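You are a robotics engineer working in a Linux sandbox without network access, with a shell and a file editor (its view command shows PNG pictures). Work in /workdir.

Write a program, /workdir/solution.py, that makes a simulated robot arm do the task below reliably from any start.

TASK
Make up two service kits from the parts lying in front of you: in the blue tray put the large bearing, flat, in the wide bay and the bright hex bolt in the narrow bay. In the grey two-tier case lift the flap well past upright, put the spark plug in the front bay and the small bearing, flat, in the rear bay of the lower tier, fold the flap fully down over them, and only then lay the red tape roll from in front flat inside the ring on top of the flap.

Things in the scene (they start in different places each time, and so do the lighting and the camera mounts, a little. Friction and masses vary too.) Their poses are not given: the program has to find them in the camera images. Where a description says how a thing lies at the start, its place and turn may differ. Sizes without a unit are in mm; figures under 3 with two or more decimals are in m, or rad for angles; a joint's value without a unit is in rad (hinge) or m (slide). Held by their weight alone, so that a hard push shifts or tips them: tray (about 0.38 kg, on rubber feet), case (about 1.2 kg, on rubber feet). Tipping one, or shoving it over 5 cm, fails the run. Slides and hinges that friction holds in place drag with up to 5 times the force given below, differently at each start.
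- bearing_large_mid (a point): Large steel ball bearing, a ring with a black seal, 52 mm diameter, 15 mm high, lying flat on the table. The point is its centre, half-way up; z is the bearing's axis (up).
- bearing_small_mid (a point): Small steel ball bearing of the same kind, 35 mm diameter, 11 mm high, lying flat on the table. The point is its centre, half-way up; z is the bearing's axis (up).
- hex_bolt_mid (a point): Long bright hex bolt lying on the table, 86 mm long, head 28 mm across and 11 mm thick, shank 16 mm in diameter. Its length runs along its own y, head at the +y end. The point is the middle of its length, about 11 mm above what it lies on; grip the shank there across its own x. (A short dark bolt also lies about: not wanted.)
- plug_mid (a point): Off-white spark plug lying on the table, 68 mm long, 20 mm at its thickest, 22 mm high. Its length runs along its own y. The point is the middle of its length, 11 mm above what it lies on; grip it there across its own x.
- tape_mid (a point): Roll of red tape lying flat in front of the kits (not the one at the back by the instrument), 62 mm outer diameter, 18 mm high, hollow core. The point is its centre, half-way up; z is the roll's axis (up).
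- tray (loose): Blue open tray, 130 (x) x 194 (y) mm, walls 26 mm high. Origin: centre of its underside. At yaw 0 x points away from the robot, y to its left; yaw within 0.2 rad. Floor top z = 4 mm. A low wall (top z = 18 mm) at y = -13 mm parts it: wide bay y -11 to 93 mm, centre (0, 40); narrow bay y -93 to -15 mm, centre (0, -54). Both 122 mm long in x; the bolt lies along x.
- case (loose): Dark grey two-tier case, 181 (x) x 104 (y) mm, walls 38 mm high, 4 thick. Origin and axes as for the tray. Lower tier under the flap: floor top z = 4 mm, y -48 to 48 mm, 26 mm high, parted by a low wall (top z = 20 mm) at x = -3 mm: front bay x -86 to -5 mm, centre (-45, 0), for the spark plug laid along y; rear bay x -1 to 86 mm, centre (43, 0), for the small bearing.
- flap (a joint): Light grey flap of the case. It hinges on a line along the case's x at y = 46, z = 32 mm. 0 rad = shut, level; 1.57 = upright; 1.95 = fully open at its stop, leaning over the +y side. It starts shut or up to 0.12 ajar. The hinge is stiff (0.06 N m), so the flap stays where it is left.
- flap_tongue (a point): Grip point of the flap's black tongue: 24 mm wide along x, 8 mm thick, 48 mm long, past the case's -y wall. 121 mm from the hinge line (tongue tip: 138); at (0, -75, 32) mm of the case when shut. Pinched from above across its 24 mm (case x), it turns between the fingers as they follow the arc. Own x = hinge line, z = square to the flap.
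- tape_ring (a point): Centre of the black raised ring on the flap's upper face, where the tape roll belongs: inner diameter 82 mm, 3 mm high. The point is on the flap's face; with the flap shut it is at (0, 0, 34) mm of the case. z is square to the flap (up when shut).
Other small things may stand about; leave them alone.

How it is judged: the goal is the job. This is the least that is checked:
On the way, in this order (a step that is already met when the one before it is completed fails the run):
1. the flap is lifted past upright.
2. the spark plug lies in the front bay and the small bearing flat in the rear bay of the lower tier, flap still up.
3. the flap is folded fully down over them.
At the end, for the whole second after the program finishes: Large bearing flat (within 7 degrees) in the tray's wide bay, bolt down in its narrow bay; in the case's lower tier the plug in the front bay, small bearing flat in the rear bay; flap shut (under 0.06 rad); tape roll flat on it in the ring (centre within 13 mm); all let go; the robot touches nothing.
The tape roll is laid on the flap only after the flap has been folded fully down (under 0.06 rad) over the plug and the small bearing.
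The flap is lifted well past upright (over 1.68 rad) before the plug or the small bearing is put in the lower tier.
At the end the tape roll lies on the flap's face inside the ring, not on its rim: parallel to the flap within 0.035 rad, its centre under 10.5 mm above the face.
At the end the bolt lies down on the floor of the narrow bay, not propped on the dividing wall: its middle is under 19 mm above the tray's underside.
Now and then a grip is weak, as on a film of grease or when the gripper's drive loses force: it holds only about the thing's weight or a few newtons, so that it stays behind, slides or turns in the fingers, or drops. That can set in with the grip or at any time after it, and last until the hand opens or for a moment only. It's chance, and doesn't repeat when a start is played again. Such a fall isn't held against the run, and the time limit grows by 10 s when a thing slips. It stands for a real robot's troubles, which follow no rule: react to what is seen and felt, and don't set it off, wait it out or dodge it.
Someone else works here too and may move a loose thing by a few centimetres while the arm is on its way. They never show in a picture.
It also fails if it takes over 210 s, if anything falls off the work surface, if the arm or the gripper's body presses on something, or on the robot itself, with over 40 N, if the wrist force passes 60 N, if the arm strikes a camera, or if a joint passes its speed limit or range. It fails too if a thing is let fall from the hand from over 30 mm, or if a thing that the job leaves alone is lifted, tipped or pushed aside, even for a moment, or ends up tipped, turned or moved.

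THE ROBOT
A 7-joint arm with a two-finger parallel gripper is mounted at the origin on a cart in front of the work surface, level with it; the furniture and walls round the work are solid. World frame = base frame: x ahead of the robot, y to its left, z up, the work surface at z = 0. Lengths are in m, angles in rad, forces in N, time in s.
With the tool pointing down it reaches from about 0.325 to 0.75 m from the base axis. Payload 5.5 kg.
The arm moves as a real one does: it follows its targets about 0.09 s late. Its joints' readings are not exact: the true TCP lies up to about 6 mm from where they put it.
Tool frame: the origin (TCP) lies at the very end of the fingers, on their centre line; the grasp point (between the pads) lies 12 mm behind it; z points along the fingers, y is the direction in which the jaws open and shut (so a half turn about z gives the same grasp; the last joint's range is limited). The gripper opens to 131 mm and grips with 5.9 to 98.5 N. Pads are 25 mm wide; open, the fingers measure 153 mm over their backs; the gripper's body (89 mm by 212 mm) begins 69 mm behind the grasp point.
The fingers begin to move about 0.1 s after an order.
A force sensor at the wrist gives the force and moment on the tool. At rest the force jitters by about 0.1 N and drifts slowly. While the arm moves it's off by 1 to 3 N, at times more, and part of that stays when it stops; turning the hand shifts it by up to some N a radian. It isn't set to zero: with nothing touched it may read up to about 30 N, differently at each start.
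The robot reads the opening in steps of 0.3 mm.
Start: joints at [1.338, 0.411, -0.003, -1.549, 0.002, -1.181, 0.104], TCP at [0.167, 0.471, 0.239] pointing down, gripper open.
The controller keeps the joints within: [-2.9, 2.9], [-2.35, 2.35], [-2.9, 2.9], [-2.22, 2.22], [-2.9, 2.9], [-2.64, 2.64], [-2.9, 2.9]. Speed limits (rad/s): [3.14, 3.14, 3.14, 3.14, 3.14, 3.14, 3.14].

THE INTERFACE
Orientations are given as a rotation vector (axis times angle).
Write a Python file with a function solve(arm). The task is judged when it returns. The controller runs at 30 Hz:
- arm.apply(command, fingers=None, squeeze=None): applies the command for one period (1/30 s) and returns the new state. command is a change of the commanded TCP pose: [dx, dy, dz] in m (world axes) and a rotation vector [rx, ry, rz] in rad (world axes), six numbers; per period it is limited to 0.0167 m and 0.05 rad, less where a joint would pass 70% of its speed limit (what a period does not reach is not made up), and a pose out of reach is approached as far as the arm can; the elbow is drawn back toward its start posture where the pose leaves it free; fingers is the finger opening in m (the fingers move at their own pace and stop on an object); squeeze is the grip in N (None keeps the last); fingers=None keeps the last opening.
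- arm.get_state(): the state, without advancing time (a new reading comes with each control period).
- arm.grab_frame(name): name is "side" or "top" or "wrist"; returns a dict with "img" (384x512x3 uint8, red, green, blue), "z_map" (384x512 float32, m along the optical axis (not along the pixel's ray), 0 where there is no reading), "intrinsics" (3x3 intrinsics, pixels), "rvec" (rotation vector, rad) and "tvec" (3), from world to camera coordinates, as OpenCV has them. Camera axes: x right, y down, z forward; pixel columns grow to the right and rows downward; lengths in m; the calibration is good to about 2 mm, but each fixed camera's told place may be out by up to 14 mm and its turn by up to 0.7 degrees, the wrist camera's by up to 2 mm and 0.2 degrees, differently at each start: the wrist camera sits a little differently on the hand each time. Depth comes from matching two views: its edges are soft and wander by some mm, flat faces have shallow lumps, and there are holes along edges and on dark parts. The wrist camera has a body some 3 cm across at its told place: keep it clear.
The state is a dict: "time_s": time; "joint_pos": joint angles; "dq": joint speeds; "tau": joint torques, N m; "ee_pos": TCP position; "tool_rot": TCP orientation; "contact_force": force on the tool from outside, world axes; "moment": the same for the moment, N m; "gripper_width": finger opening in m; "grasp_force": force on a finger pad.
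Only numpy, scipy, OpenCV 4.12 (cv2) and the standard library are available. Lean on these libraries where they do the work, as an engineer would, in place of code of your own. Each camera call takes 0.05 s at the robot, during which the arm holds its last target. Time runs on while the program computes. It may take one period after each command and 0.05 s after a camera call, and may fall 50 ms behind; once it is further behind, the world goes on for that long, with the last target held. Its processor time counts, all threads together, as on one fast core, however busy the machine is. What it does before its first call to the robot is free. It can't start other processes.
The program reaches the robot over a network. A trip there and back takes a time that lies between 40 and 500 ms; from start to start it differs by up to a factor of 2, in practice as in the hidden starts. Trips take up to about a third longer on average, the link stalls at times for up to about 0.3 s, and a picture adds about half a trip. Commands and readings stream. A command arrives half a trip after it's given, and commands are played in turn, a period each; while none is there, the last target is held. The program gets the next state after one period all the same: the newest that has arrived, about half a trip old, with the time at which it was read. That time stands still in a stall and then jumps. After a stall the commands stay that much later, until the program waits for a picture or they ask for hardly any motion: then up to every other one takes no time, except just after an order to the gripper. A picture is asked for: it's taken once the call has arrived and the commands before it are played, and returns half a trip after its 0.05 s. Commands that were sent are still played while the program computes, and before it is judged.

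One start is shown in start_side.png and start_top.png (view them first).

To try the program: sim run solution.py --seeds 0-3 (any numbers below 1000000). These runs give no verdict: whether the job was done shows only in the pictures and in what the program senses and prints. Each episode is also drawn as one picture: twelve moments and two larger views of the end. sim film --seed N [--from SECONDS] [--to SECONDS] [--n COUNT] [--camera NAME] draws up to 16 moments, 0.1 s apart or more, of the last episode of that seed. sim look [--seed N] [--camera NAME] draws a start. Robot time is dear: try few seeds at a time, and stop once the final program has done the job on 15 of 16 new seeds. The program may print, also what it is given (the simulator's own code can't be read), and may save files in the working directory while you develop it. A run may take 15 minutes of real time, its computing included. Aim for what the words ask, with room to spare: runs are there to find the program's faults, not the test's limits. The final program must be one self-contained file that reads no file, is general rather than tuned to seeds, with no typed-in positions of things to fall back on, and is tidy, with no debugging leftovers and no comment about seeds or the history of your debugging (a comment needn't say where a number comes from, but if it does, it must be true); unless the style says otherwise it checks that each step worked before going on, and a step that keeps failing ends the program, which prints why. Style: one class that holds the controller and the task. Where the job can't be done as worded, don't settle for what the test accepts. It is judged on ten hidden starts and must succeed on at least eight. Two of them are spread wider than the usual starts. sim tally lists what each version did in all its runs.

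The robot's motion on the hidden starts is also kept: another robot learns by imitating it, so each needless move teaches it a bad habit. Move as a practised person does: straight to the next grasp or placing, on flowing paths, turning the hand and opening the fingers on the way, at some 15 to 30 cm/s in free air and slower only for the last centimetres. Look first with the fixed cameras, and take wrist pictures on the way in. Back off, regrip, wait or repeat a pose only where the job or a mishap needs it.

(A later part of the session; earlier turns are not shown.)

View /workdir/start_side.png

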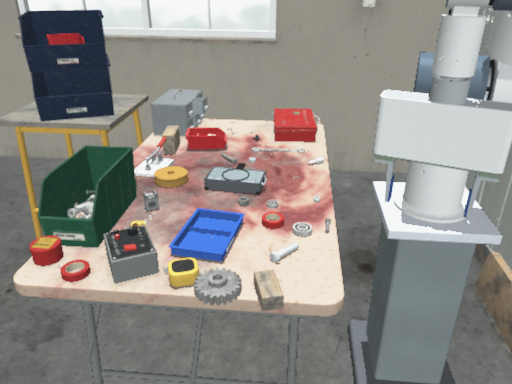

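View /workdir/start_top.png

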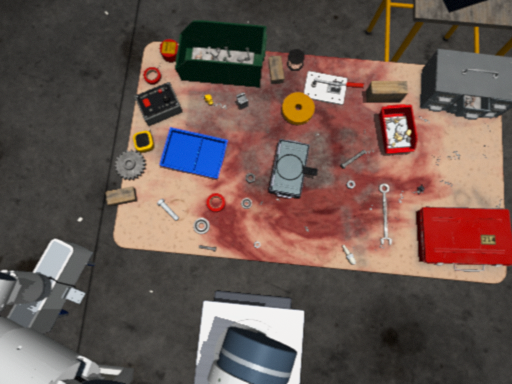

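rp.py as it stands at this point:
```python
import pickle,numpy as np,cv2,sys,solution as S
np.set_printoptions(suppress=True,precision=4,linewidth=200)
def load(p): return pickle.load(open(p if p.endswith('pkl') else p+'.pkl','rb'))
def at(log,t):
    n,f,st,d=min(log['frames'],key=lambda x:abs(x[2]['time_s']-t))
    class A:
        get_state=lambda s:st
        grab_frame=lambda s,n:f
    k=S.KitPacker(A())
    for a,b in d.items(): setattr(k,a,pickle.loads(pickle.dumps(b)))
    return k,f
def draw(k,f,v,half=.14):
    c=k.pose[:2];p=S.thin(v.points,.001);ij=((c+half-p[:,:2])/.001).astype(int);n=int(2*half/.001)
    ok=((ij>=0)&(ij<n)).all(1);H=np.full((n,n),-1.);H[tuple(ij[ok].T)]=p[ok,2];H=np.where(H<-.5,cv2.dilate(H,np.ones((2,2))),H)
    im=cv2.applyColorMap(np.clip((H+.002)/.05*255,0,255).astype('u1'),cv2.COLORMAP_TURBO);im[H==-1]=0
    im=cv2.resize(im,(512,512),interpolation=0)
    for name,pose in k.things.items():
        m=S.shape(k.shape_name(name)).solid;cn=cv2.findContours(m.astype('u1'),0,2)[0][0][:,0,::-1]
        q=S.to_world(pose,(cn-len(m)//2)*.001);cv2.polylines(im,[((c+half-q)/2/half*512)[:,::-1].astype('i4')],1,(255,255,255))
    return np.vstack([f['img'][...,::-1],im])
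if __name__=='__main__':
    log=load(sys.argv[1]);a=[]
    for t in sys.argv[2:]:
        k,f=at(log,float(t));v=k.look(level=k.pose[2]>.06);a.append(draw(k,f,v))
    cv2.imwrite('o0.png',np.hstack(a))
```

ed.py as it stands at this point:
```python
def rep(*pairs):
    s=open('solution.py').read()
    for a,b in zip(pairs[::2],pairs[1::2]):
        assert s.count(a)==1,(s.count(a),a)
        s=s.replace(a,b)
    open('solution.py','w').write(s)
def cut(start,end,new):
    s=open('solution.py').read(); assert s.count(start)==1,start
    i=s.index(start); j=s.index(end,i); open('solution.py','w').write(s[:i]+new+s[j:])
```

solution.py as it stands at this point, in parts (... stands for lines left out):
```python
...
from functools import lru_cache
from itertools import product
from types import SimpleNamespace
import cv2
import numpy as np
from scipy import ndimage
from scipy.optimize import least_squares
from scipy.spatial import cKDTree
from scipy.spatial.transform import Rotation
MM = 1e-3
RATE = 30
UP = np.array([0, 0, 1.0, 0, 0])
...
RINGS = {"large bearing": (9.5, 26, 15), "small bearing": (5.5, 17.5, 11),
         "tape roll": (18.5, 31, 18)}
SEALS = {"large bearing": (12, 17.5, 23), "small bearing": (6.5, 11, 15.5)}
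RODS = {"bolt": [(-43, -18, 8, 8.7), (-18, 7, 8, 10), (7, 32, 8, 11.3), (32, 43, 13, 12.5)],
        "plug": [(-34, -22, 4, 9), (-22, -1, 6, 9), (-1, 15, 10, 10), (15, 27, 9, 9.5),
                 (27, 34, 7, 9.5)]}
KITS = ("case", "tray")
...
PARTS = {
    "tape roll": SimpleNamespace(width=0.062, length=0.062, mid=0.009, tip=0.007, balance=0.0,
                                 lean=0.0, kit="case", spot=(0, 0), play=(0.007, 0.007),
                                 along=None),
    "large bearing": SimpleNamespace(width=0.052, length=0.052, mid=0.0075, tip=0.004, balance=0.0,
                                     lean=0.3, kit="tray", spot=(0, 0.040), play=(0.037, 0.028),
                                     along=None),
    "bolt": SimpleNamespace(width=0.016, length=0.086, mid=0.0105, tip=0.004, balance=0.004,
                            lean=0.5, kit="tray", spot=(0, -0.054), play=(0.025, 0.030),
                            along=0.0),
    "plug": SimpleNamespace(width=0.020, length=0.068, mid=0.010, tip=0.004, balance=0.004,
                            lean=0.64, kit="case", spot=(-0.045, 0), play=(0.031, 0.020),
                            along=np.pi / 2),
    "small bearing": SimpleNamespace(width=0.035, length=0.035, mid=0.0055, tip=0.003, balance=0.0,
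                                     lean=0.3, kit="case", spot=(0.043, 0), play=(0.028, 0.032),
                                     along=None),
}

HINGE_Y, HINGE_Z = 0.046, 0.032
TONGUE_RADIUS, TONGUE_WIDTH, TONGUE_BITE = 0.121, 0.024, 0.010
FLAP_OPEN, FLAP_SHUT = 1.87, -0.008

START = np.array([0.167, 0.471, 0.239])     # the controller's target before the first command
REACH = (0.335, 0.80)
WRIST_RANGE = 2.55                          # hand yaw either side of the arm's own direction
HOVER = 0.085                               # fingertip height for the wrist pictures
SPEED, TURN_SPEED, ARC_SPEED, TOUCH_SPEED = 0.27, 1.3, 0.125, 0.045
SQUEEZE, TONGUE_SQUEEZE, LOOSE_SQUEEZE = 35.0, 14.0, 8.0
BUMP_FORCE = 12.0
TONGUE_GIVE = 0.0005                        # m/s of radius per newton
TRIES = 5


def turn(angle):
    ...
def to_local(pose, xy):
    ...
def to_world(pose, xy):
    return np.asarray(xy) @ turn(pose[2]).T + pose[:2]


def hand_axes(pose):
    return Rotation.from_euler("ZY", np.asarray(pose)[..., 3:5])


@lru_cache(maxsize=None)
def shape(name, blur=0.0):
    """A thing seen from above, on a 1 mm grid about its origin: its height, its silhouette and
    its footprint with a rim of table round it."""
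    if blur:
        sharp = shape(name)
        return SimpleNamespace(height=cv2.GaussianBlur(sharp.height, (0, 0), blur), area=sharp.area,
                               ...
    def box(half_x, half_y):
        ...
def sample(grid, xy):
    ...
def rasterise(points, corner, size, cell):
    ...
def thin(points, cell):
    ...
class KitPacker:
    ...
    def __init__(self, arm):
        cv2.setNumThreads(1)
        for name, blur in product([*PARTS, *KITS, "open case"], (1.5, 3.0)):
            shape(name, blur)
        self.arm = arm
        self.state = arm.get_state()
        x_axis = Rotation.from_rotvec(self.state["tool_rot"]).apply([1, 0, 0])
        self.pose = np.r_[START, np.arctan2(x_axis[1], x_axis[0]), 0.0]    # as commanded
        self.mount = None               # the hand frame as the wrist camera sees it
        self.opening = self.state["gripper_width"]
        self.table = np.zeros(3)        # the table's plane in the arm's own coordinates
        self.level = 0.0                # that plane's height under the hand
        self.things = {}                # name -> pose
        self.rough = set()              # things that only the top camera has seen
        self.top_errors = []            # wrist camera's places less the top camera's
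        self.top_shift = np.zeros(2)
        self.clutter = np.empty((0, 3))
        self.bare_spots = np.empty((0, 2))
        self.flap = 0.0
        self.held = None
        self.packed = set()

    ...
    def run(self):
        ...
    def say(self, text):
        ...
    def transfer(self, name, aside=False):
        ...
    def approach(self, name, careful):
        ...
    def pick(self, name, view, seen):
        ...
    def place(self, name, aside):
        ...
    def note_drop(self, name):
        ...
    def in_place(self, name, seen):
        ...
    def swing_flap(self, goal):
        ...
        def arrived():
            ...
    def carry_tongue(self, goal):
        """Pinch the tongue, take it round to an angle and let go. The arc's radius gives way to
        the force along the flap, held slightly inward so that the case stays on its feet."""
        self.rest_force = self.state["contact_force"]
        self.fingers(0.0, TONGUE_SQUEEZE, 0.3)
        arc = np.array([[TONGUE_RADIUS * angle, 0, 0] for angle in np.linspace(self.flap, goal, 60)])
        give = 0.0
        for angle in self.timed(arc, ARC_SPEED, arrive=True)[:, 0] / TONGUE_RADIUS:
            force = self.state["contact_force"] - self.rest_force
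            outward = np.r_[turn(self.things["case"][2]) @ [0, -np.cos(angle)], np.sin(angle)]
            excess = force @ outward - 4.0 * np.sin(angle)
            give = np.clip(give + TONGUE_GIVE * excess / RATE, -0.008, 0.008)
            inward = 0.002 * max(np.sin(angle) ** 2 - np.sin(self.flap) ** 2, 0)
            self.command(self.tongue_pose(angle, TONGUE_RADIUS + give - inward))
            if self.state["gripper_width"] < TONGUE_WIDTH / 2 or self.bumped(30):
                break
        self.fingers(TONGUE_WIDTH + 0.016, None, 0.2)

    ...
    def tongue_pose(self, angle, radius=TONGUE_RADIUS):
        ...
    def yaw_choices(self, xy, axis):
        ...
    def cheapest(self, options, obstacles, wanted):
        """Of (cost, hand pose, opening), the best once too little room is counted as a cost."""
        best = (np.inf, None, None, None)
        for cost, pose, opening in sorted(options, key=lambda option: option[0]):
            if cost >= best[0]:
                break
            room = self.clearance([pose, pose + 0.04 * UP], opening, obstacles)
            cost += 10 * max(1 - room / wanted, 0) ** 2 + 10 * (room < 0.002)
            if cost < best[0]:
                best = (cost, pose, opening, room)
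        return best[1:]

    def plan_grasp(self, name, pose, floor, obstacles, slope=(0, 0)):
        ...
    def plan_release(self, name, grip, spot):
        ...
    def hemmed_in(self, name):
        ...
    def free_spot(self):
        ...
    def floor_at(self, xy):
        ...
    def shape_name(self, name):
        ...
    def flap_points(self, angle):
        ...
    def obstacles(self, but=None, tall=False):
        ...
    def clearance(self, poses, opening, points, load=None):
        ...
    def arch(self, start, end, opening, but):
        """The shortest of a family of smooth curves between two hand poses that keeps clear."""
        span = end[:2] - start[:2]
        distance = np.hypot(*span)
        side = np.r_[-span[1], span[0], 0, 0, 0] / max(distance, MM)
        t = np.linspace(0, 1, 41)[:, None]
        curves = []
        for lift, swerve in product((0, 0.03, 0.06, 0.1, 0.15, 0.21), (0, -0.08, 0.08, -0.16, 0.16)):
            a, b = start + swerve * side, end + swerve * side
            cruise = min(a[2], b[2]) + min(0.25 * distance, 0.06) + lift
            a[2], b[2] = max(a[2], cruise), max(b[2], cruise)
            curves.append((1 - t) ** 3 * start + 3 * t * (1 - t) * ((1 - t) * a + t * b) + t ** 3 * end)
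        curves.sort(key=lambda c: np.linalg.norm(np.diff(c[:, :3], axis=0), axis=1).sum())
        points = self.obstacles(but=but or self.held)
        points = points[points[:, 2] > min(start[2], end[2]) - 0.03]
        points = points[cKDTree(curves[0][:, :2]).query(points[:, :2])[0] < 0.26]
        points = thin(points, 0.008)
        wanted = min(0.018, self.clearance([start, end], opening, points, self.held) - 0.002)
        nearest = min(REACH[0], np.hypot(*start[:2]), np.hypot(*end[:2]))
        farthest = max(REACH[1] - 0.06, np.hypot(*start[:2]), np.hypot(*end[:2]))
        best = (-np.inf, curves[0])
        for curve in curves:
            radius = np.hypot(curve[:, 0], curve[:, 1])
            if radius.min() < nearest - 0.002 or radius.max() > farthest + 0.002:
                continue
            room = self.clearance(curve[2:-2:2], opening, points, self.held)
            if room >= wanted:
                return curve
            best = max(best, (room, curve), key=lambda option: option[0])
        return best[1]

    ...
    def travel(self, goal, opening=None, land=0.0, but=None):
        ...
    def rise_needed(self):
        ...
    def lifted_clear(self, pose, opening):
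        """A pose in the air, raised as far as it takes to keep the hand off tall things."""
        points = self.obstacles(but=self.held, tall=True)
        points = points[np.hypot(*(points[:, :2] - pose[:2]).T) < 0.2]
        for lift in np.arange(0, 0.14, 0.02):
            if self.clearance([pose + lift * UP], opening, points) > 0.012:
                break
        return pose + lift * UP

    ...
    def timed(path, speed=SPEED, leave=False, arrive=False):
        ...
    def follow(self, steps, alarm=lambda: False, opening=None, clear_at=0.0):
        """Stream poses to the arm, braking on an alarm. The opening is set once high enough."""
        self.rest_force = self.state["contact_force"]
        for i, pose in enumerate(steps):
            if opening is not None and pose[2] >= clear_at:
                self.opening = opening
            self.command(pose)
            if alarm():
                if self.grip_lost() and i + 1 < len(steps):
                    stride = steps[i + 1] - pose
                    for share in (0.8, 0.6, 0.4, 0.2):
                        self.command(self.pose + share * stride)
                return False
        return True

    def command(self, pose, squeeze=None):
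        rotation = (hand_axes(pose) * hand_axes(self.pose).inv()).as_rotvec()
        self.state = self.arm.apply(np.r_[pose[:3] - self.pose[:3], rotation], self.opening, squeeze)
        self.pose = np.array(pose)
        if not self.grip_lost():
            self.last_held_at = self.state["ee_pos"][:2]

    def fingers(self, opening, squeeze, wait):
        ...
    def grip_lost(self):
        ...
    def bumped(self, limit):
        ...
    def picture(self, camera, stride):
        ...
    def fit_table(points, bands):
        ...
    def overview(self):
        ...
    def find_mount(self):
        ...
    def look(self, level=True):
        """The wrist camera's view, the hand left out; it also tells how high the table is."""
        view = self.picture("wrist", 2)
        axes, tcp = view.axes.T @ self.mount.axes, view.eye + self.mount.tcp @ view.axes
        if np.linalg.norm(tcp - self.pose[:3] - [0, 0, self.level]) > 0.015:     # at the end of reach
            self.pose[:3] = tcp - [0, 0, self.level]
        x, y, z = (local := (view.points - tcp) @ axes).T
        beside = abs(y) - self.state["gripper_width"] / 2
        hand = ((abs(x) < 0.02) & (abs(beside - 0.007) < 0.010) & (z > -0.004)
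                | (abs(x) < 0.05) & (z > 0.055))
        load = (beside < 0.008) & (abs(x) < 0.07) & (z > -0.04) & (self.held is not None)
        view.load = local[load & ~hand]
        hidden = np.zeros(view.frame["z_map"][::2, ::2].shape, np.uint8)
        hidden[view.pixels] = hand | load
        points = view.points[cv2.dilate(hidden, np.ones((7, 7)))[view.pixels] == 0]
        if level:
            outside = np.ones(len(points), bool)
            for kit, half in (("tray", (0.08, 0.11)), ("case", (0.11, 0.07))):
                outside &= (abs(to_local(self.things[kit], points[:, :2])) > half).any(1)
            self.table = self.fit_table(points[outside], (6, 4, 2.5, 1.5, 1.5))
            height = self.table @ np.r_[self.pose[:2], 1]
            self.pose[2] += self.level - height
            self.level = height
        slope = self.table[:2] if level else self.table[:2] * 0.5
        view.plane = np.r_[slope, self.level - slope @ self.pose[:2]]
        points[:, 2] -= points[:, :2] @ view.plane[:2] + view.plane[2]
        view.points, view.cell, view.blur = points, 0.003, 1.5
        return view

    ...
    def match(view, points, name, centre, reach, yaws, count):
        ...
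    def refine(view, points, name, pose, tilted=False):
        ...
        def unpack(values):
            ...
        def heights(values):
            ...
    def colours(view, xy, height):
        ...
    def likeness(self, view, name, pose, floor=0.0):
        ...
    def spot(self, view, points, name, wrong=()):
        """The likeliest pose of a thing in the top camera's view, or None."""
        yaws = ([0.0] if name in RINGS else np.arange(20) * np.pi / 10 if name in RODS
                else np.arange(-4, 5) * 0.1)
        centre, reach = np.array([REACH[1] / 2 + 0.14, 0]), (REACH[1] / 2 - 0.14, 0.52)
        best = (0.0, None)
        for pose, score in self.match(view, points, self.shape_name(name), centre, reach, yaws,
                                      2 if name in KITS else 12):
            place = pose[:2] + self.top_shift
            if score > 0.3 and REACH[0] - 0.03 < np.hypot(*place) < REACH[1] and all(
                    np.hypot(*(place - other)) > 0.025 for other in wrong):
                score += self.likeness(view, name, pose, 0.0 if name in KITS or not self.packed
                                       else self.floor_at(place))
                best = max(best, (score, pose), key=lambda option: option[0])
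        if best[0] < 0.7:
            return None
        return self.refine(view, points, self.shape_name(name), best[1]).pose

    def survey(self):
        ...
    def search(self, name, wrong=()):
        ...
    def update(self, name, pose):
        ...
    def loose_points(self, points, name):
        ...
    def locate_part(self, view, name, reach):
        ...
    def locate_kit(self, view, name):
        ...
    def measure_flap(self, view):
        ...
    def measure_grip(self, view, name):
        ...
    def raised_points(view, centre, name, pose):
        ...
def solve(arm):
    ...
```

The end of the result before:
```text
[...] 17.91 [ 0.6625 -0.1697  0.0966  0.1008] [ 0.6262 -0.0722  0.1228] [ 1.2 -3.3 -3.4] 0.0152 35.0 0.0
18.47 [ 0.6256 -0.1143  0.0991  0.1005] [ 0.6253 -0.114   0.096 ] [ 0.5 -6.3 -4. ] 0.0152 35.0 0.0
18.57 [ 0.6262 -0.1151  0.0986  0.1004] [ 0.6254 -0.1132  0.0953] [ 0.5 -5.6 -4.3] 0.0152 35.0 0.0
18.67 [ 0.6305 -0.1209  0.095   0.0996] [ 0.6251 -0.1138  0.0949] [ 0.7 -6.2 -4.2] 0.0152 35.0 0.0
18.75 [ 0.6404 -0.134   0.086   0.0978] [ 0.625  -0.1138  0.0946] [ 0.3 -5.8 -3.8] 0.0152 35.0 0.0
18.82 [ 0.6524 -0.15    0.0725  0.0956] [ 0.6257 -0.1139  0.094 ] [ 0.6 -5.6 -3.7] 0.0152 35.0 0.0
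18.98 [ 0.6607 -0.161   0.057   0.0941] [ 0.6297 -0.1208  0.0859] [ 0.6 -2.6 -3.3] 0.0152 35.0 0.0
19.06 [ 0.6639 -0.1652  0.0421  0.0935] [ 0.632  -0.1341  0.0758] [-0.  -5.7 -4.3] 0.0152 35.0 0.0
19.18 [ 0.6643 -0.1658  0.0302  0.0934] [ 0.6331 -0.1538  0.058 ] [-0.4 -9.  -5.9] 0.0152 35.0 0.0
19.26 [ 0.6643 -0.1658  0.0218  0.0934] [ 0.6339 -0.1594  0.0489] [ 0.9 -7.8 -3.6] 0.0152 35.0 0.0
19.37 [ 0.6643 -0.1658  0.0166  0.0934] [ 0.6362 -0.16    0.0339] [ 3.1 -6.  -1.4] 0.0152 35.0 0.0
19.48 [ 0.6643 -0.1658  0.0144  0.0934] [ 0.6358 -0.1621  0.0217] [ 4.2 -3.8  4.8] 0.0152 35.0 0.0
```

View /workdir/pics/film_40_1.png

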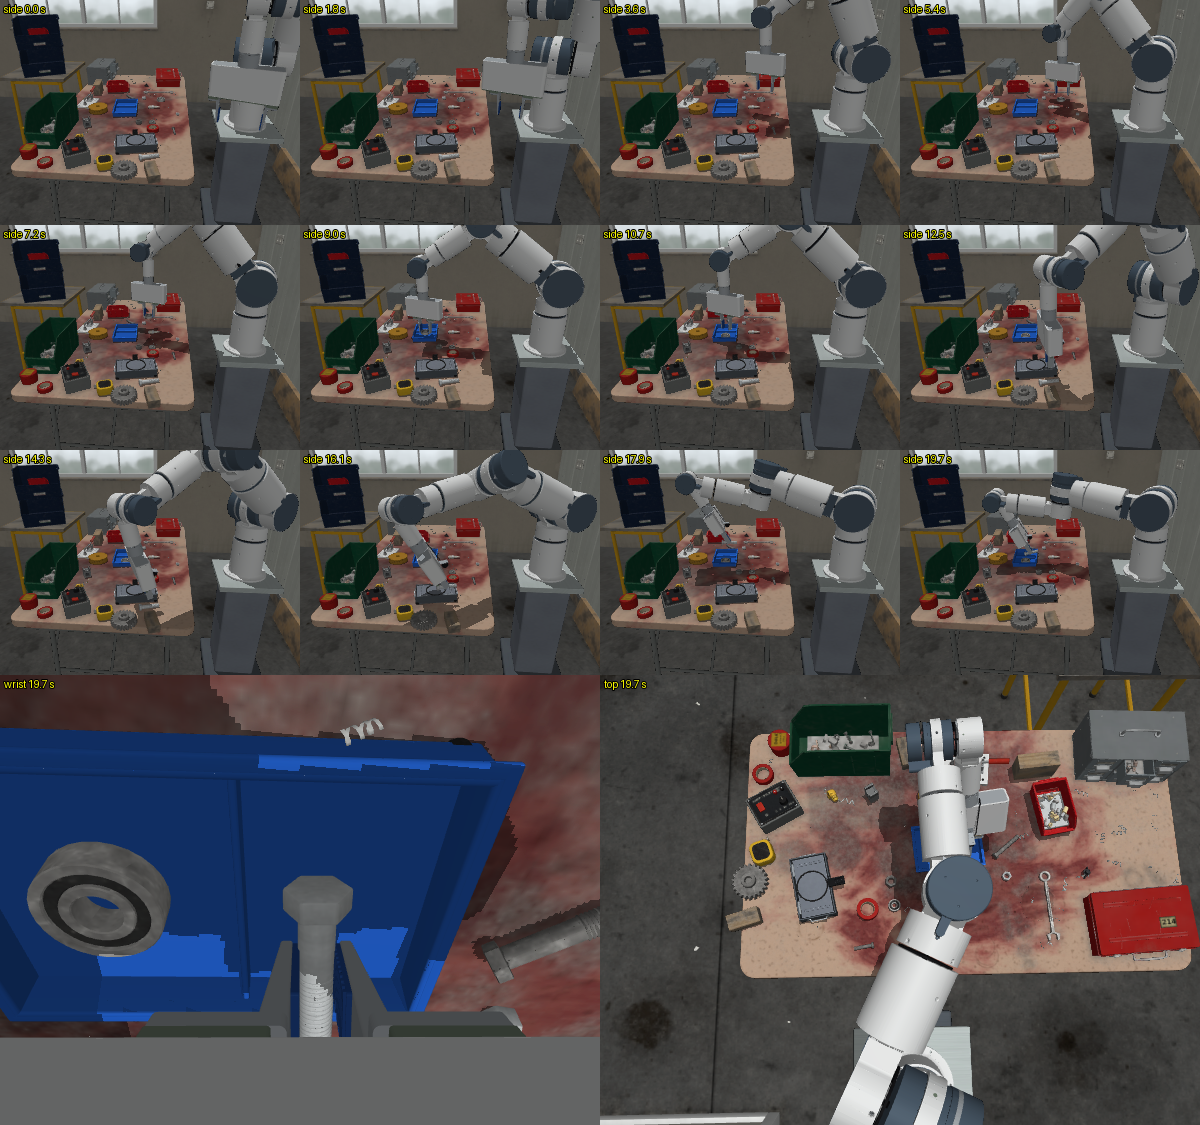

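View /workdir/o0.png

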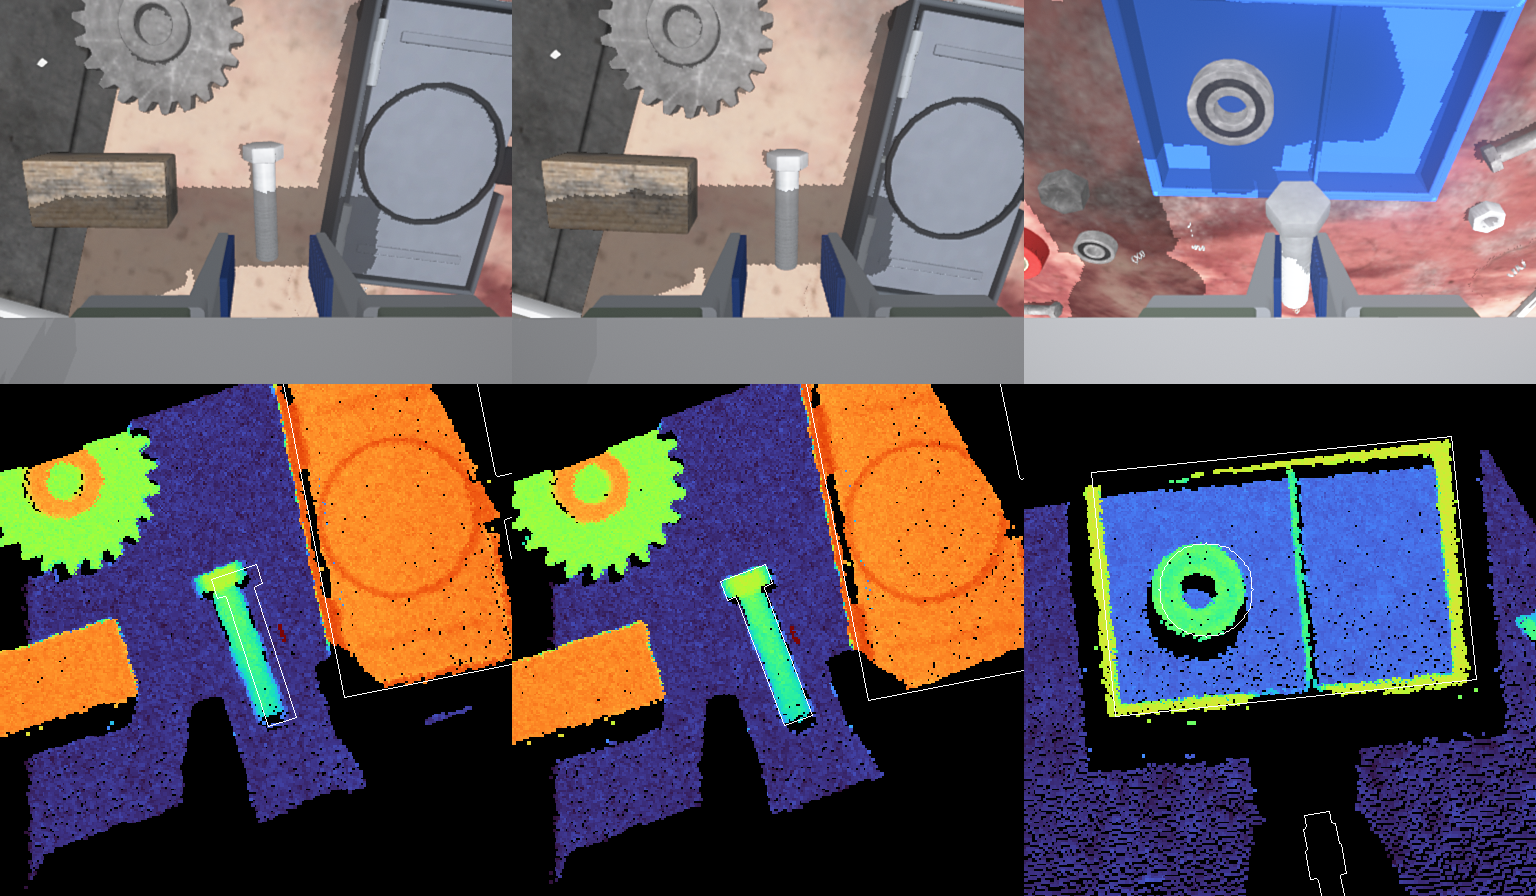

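```bash
cd /workdir; sim film --seed 0 --from 20.2 --to 23.2 --n 16 --camera wrist; cat > fk.py <<'E'
from rp import *
import glob
from scipy.spatial.transform import Rotation as R
from scipy.optimize import least_squares
st=[x[4] for f in glob.glob('data/r*.pkl') for x in load(f)['steps'][::8]]
q=np.array([s['joint_pos'] for s in st]);P=np.array([s['ee_pos'] for s in st]);Rt=R.from_rotvec([s['tool_rot'] for s in st])
import itertools
best=[]
for sg in itertools.product([1,-1],repeat=6):
    sg=(1,)+sg;Rs=[R.identity(len(q))]
    for i,a in enumerate('zyzyzyz'): Rs.append(Rs[-1]*R.from_euler(a,sg[i]*q[:,i]))
    e=(Rs[-1].inv()*Rt);best.append(((e*e[0].inv()).magnitude().max(),sg,Rs))
e,sg,Rs=min(best,key=lambda b:b[0]);print(e,sg)
A=np.concatenate([r.as_matrix() for r in Rs],2).reshape(-1,24)
x=np.linalg.lstsq(A,P.ravel(),rcond=1e-6)[0];print(x.reshape(8,3),abs(A@x-P.ravel()).max());print(q.min(0),q.max(0))
print(load('data/r52_485_1267_')['steps'][-1][4])
log=load('data/r55_528_1263_')
for c,f,p,l,s in [x for x in log['steps'] if 20<=x[4]['time_s']<=22.7][::3]: print(s['time_s'],s['moment'],s['contact_force'],(R.from_rotvec(s['tool_rot']).apply([0,0,1])))
E
python3 fk.py
```

```text
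picture: /workdir/pics/part_0_0.png
2.05404068013848e-15 (1, 1, 1, -1, 1, -1, 1)
[[-0.     -0.      0.1777]
 [-0.      0.0597  0.1777]
 [ 0.      0.0597  0.2181]
 [-0.     -0.0489  0.2181]
 [-0.     -0.0489  0.1747]
 [-0.     -0.0371  0.1747]
 [-0.     -0.0371  0.1921]
 [ 0.      0.      0.1921]] 1.7763568394002505e-15
[-0.4542  0.3066 -0.2872 -1.8894 -1.6528 -2.3154 -1.7148] [ 1.3488  1.4367  1.7069 -0.3629  0.2513 -0.5911  2.3872]
{'time_s': 19.5417, 'joint_pos': array([-0.4533,  1.4466,  1.6326, -0.5045, -1.6208, -2.1694, -0.0961]), 'dq': array([ 0.015 , -0.0168, -0.1359, -0.0059,  0.0508,  0.0261,  0.0298]), 'tau': array([ 10.2098, -54.9118,  10.9446,   2.1726,  -1.2646,   4.6558,   0.5694]), 'ee_pos': array([ 0.6346, -0.1643,  0.0213]), 'tool_rot': array([ 3.0099,  0.1969, -0.7078]), 'contact_force': array([ 3.0347, -0.0342, 28.2744]), 'moment': array([ 0.9655,  2.3066, -0.8379]), 'grasp_force': 35.00031889881939, 'gripper_width': 0.015175999999999999}
20.0083 [ 0.1229 -0.0299  0.0462] [  3.3142   4.007  -10.4467] [-0.0004 -0.0001 -1.    ]
20.1167 [ 0.1251 -0.0551  0.0374] [ 3.7036  3.7456 -9.9441] [-0.0008 -0.0006 -1.    ]
20.2167 [ 0.1147 -0.0364  0.0458] [ 3.0854  3.8628 -9.8703] [-0.0028 -0.0011 -1.    ]
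20.2917 [ 0.1241 -0.0151  0.0402] [ 3.5511  3.9828 -9.8699] [-0.004  -0.0015 -1.    ]
20.4 [0.1569 0.456  0.1595] [  1.3015   3.82   -11.2878] [-0.006  -0.0018 -1.    ]
20.5083 [-0.084   0.7341  0.1649] [ -0.298    3.2232 -12.9542] [-0.0055 -0.0016 -1.    ]
20.6 [-0.2197  0.7807  0.2231] [  0.0651   2.8108 -13.812 ] [-0.0028 -0.0008 -1.    ]
20.7083 [ 0.0804 -0.1238  0.2206] [  3.7197   3.935  -14.8949] [-0.0001 -0.0001 -1.    ]
20.7917 [ 0.2832 -0.3696  0.1409] [  3.9732   4.5747 -14.1199] [-0.0009 -0.0001 -1.    ]
20.9083 [0.6341 0.2687 0.1186] [  1.8838   6.1727 -15.2738] [-0.0017  0.001  -1.    ]
21.0083 [0.2575 0.3779 0.1167] [  0.7561   5.2365 -14.5148] [-0.0009 -0.0004 -1.    ]
21.1 [-0.2752  0.4313  0.0775] [  2.0868   2.8691 -13.405 ] [-0.001  -0.0015 -1.    ]
21.2 [-0.7474  0.5556  0.0453] [  0.9588   0.3556 -11.4927] [-0.001  -0.0022 -1.    ]
21.3 [-0.8623  0.42    0.0516] [  1.0089   1.4029 -12.0379] [-0.     -0.0019 -1.    ]
21.4167 [-0.9999  0.3742  0.0401] [ 1.3936  0.6115 -9.8435] [ 0.0005 -0.0013 -1.    ]
21.5167 [-1.0975  0.4614  0.0208] [ 0.2175 -0.6993 -9.2577] [ 0.0006 -0.001  -1.    ]
21.6167 [-1.0687  0.4061  0.0185] [ 1.2186 -0.2042 -9.1847] [ 0.0003 -0.0009 -1.    ]
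21.7167 [-1.0243  0.4577  0.0052] [ 0.6275 -0.3226 -7.8906] [ 0.0003 -0.0005 -1.    ]
21.8083 [-0.9517  0.4634  0.003 ] [ 1.1953  0.3323 -8.039 ] [ 0.0004 -0.0001 -1.    ]
21.9167 [-0.4251  0.2995  0.0114] [  1.6021   2.5157 -13.3453] [ 0.0012  0.0021 -1.    ]
22.0 [-0.2414 -0.0574  0.0321] [  2.6595   3.3935 -18.7375] [ 0.0034  0.0041 -1.    ]
22.1167 [-0.3986 -0.2224  0.0527] [  4.3963   1.4125 -18.8347] [ 0.005   0.0029 -1.    ]
22.15 [-0.2721 -0.185   0.0422] [  3.7274   2.5166 -19.0741] [ 0.0042  0.0025 -1.    ]
22.15 [-0.2721 -0.185   0.0422] [  3.7274   2.5166 -19.0741] [ 0.0042  0.0025 -1.    ]
22.4167 [-0.2175  0.8813  0.0153] [-0.9525  4.5047  6.4724] [ 0.0041  0.003  -1.    ]
22.5167 [-0.1136  1.5619  0.0949] [-3.473   3.822   5.8339] [ 0.0039  0.0029 -1.    ]
22.6167 [-0.1955  1.8692 -0.0286] [-5.813   3.2234 11.6902] [ 0.0041  0.0016 -1.    ]
```

View /workdir/pics/part_0_0.png

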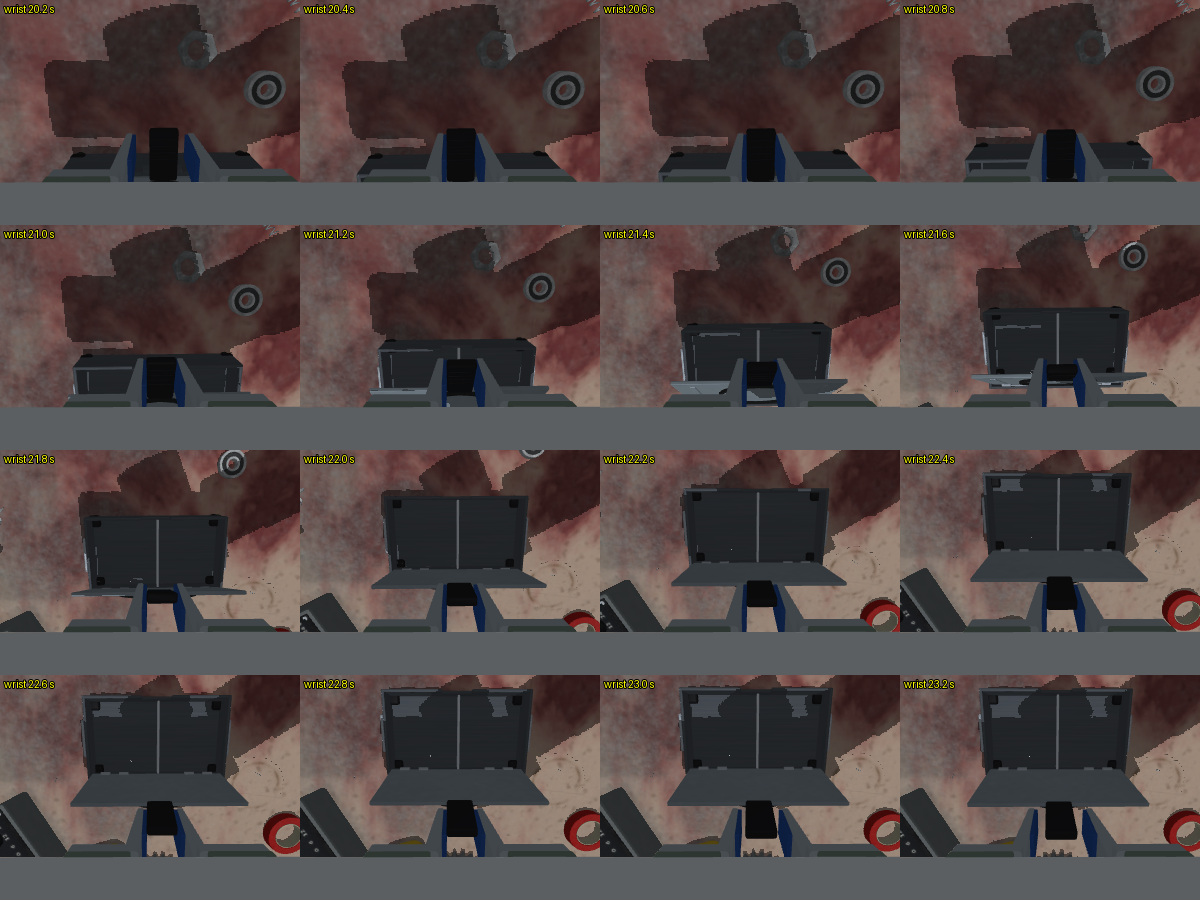

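```bash
cd /workdir; python3 - <<'E'
from ed import *
rep('FLAP_OPEN, FLAP_SHUT = 1.87, -0.008','FLAP_OPEN, FLAP_SHUT = 1.88, -0.04      # aims: the tongue lags a little in the fingers',
'35.0, 14.0, 8.0','35.0, 12.0, 8.0',
'REACH = (0.335, 0.80)\n','''REACH = (0.30, 0.80)                        # where things are looked for, from the base axis
SHOULDER_HEIGHT, HAND_LENGTH = 0.355, 0.384
STRETCH = (0.375, 0.77)                     # usable distance from the shoulder to the wrist
''',
'''@lru_cache(maxsize=None)''','''def overreach(pose):
    """How far hand poses would put the wrist outside the arm's usable range."""
    pose = np.asarray(pose)
    wrist = pose[..., :3] + hand_axes(pose).apply([0, 0, HAND_LENGTH])
    stretch = np.linalg.norm(wrist - [0, 0, SHOULDER_HEIGHT], axis=-1)
    return abs(stretch - np.clip(stretch, *STRETCH))


@lru_cache(maxsize=None)''',
'REACH[0] - 0.03 < np','REACH[0] < np',
'''            cost += 10 * max(1 - room / wanted, 0) ** 2 + 10 * (room < 0.002)
''','''            cost += 10 * max(1 - room / wanted, 0) ** 2 + 10 * (room < 0.002)
            cost += 1000 * overreach([pose, pose + HOVER * UP]).max()
''',
'''        nearest = min(REACH[0], np.hypot(*start[:2]), np.hypot(*end[:2]))
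        farthest = max(REACH[1] - 0.06, np.hypot(*start[:2]), np.hypot(*end[:2]))
''','''        allowed = overreach([start, end]).max() + 0.004
''',
'''            radius = np.hypot(curve[:, 0], curve[:, 1])
            if radius.min() < nearest - 0.002 or radius.max() > farthest + 0.002:
''','''            if overreach(curve).max() > allowed or np.hypot(*curve[:, :2].T).min() < REACH[0]:
''',
'excess = force @ outward - 4.0 * np.sin(angle)','excess = force @ outward - 8.0 * np.sin(angle) ** 2',
'-0.008, 0.008)','-0.005, 0.005)',
'inward = 0.002 * max(np.sin(angle) ** 2 - np.sin(self.flap) ** 2, 0)','inward = 0.007 * max(steepness(angle) - steepness(self.flap), 0)',
'''        self.rest_force = self.state["contact_force"]
        self.fingers(0.0, TONGUE''','''        def steepness(angle):
            return np.sin(min(angle, np.pi / 2)) ** 4

        self.rest_force = self.state["contact_force"]
        self.fingers(0.0, TONGUE''',
'(abs(beside - 0.007) < 0.010) & (z > -0.004)','(abs(beside - 0.006) < 0.012) & (z > -0.005)',
'view.load = local[load & ~hand]','view.load = local[load & (beside < -0.004) & (z < 0.055)]',
'''        self.mount = None ''','''        self.axes = hand_axes(self.pose)
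        self.mount = None ''',
'''        rotation = (hand_axes(pose) * hand_axes(self.pose).inv()).as_rotvec()
''','''        rotation = (hand_axes(pose) * self.axes.inv()).as_rotvec()
        rotation /= max(np.linalg.norm(rotation) / 0.049, 1)
        self.axes = Rotation.from_rotvec(rotation) * self.axes
''',
'''        if np.linalg.norm(tcp - self.pose[:3] - [0, 0, self.level]) > 0.015:     # at the end of reach
            self.pose[:3] = tcp - [0, 0, self.level]
''','''        reached = self.state["ee_pos"] - [0, 0, self.level]
        if np.linalg.norm(reached - self.pose[:3]) > 0.008:       # some commands were out of reach
            self.pose[:3], self.axes = reached, Rotation.from_matrix(axes)
''',
'''        """A pose in the air, raised as far as it takes to keep the hand off tall things."""
''','''        """A pose in the air, drawn within reach and raised to keep the hand off tall things."""
        pose = pose.copy()
        if np.hypot(*pose[:2]) > 0.55:
            pose[:2] *= 1 - min(overreach(pose), 0.03) / np.hypot(*pose[:2])
''')
E
cat solution.py devtail.py > dev.py; sim run dev.py --seeds 0-3
```

```text
seed 0: ran (53.78 s, 0.57 s of it while the program computed)
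  peaks (forces smoothed over 0.04 s; joint_speed as a share of its limit): {'wrist_N': 21.56, 'joint_speed': 0.38}
  printed:
    [  8.4 s] large bearing in place
    [ 16.2 s] bolt in place
    [ 23.2 s] flap open at 1.84 rad
    [ 31.5 s] plug in place
    [ 37.9 s] small bearing in place
    [ 43.8 s] flap shut at -0.00 rad
    [ 51.5 s] tape roll in place
    [ 52.3 s] both kits are made up
    log data/r55_528_1263_
seed 1: ran (49.23 s, 0.6 s of it while the program computed)
  peaks (forces smoothed over 0.04 s; joint_speed as a share of its limit): {'wrist_N': 16.66, 'joint_speed': 0.36}
  printed:
    [  9.7 s] large bearing in place
    [ 18.8 s] bolt in place
    [ 26.0 s] flap open at 1.77 rad
    [ 35.4 s] plug in place
    [ 47.7 s] stopped: no camera shows the case
    log data/r52_485_1267_
seed 2: ran (63.39 s, 0.7 s of it while the program computed)
  peaks (forces smoothed over 0.04 s; joint_speed as a share of its limit): {'wrist_N': 23.17, 'joint_speed': 0.34}; upsets: ['plug was moved 19 mm at 12.4 s']
  printed:
    [  9.6 s] large bearing in place
    [ 17.1 s] the bolt does not lie as it should
    [ 19.4 s] bolt in place
    [ 26.6 s] flap open at 1.78 rad
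    [ 37.9 s] plug in place
    [ 47.1 s] small bearing in place
    [ 53.3 s] flap shut at 0.00 rad
    [ 61.0 s] tape roll in place
    [ 61.8 s] both kits are made up
    log data/r54_515_1294_
seed 3: ran (56.55 s, 0.57 s of it while the program computed)
  peaks (forces smoothed over 0.04 s; joint_speed as a share of its limit): {'wrist_N': 27.34, 'joint_speed': 0.31}; upsets: ['plug was moved 25 mm at 2.0 s']
  printed:
    [  8.9 s] large bearing in place
    [ 17.5 s] bolt in place
    [ 24.5 s] flap open at 1.88 rad
    [ 34.2 s] plug in place
    [ 41.0 s] small bearing in place
    [ 46.9 s] flap shut at 0.01 rad
    [ 54.2 s] tape roll in place
    [ 55.0 s] both kits are made up
    log data/r22_509_1293_
seed 0 drawn, picture: /workdir/pics/film_44_0.png
seed 1 drawn, picture: /workdir/pics/film_44_1.png
seed 2 drawn, picture: /workdir/pics/film_44_2.png
seed 3 drawn, picture: /workdir/pics/film_44_3.png
4 run
```

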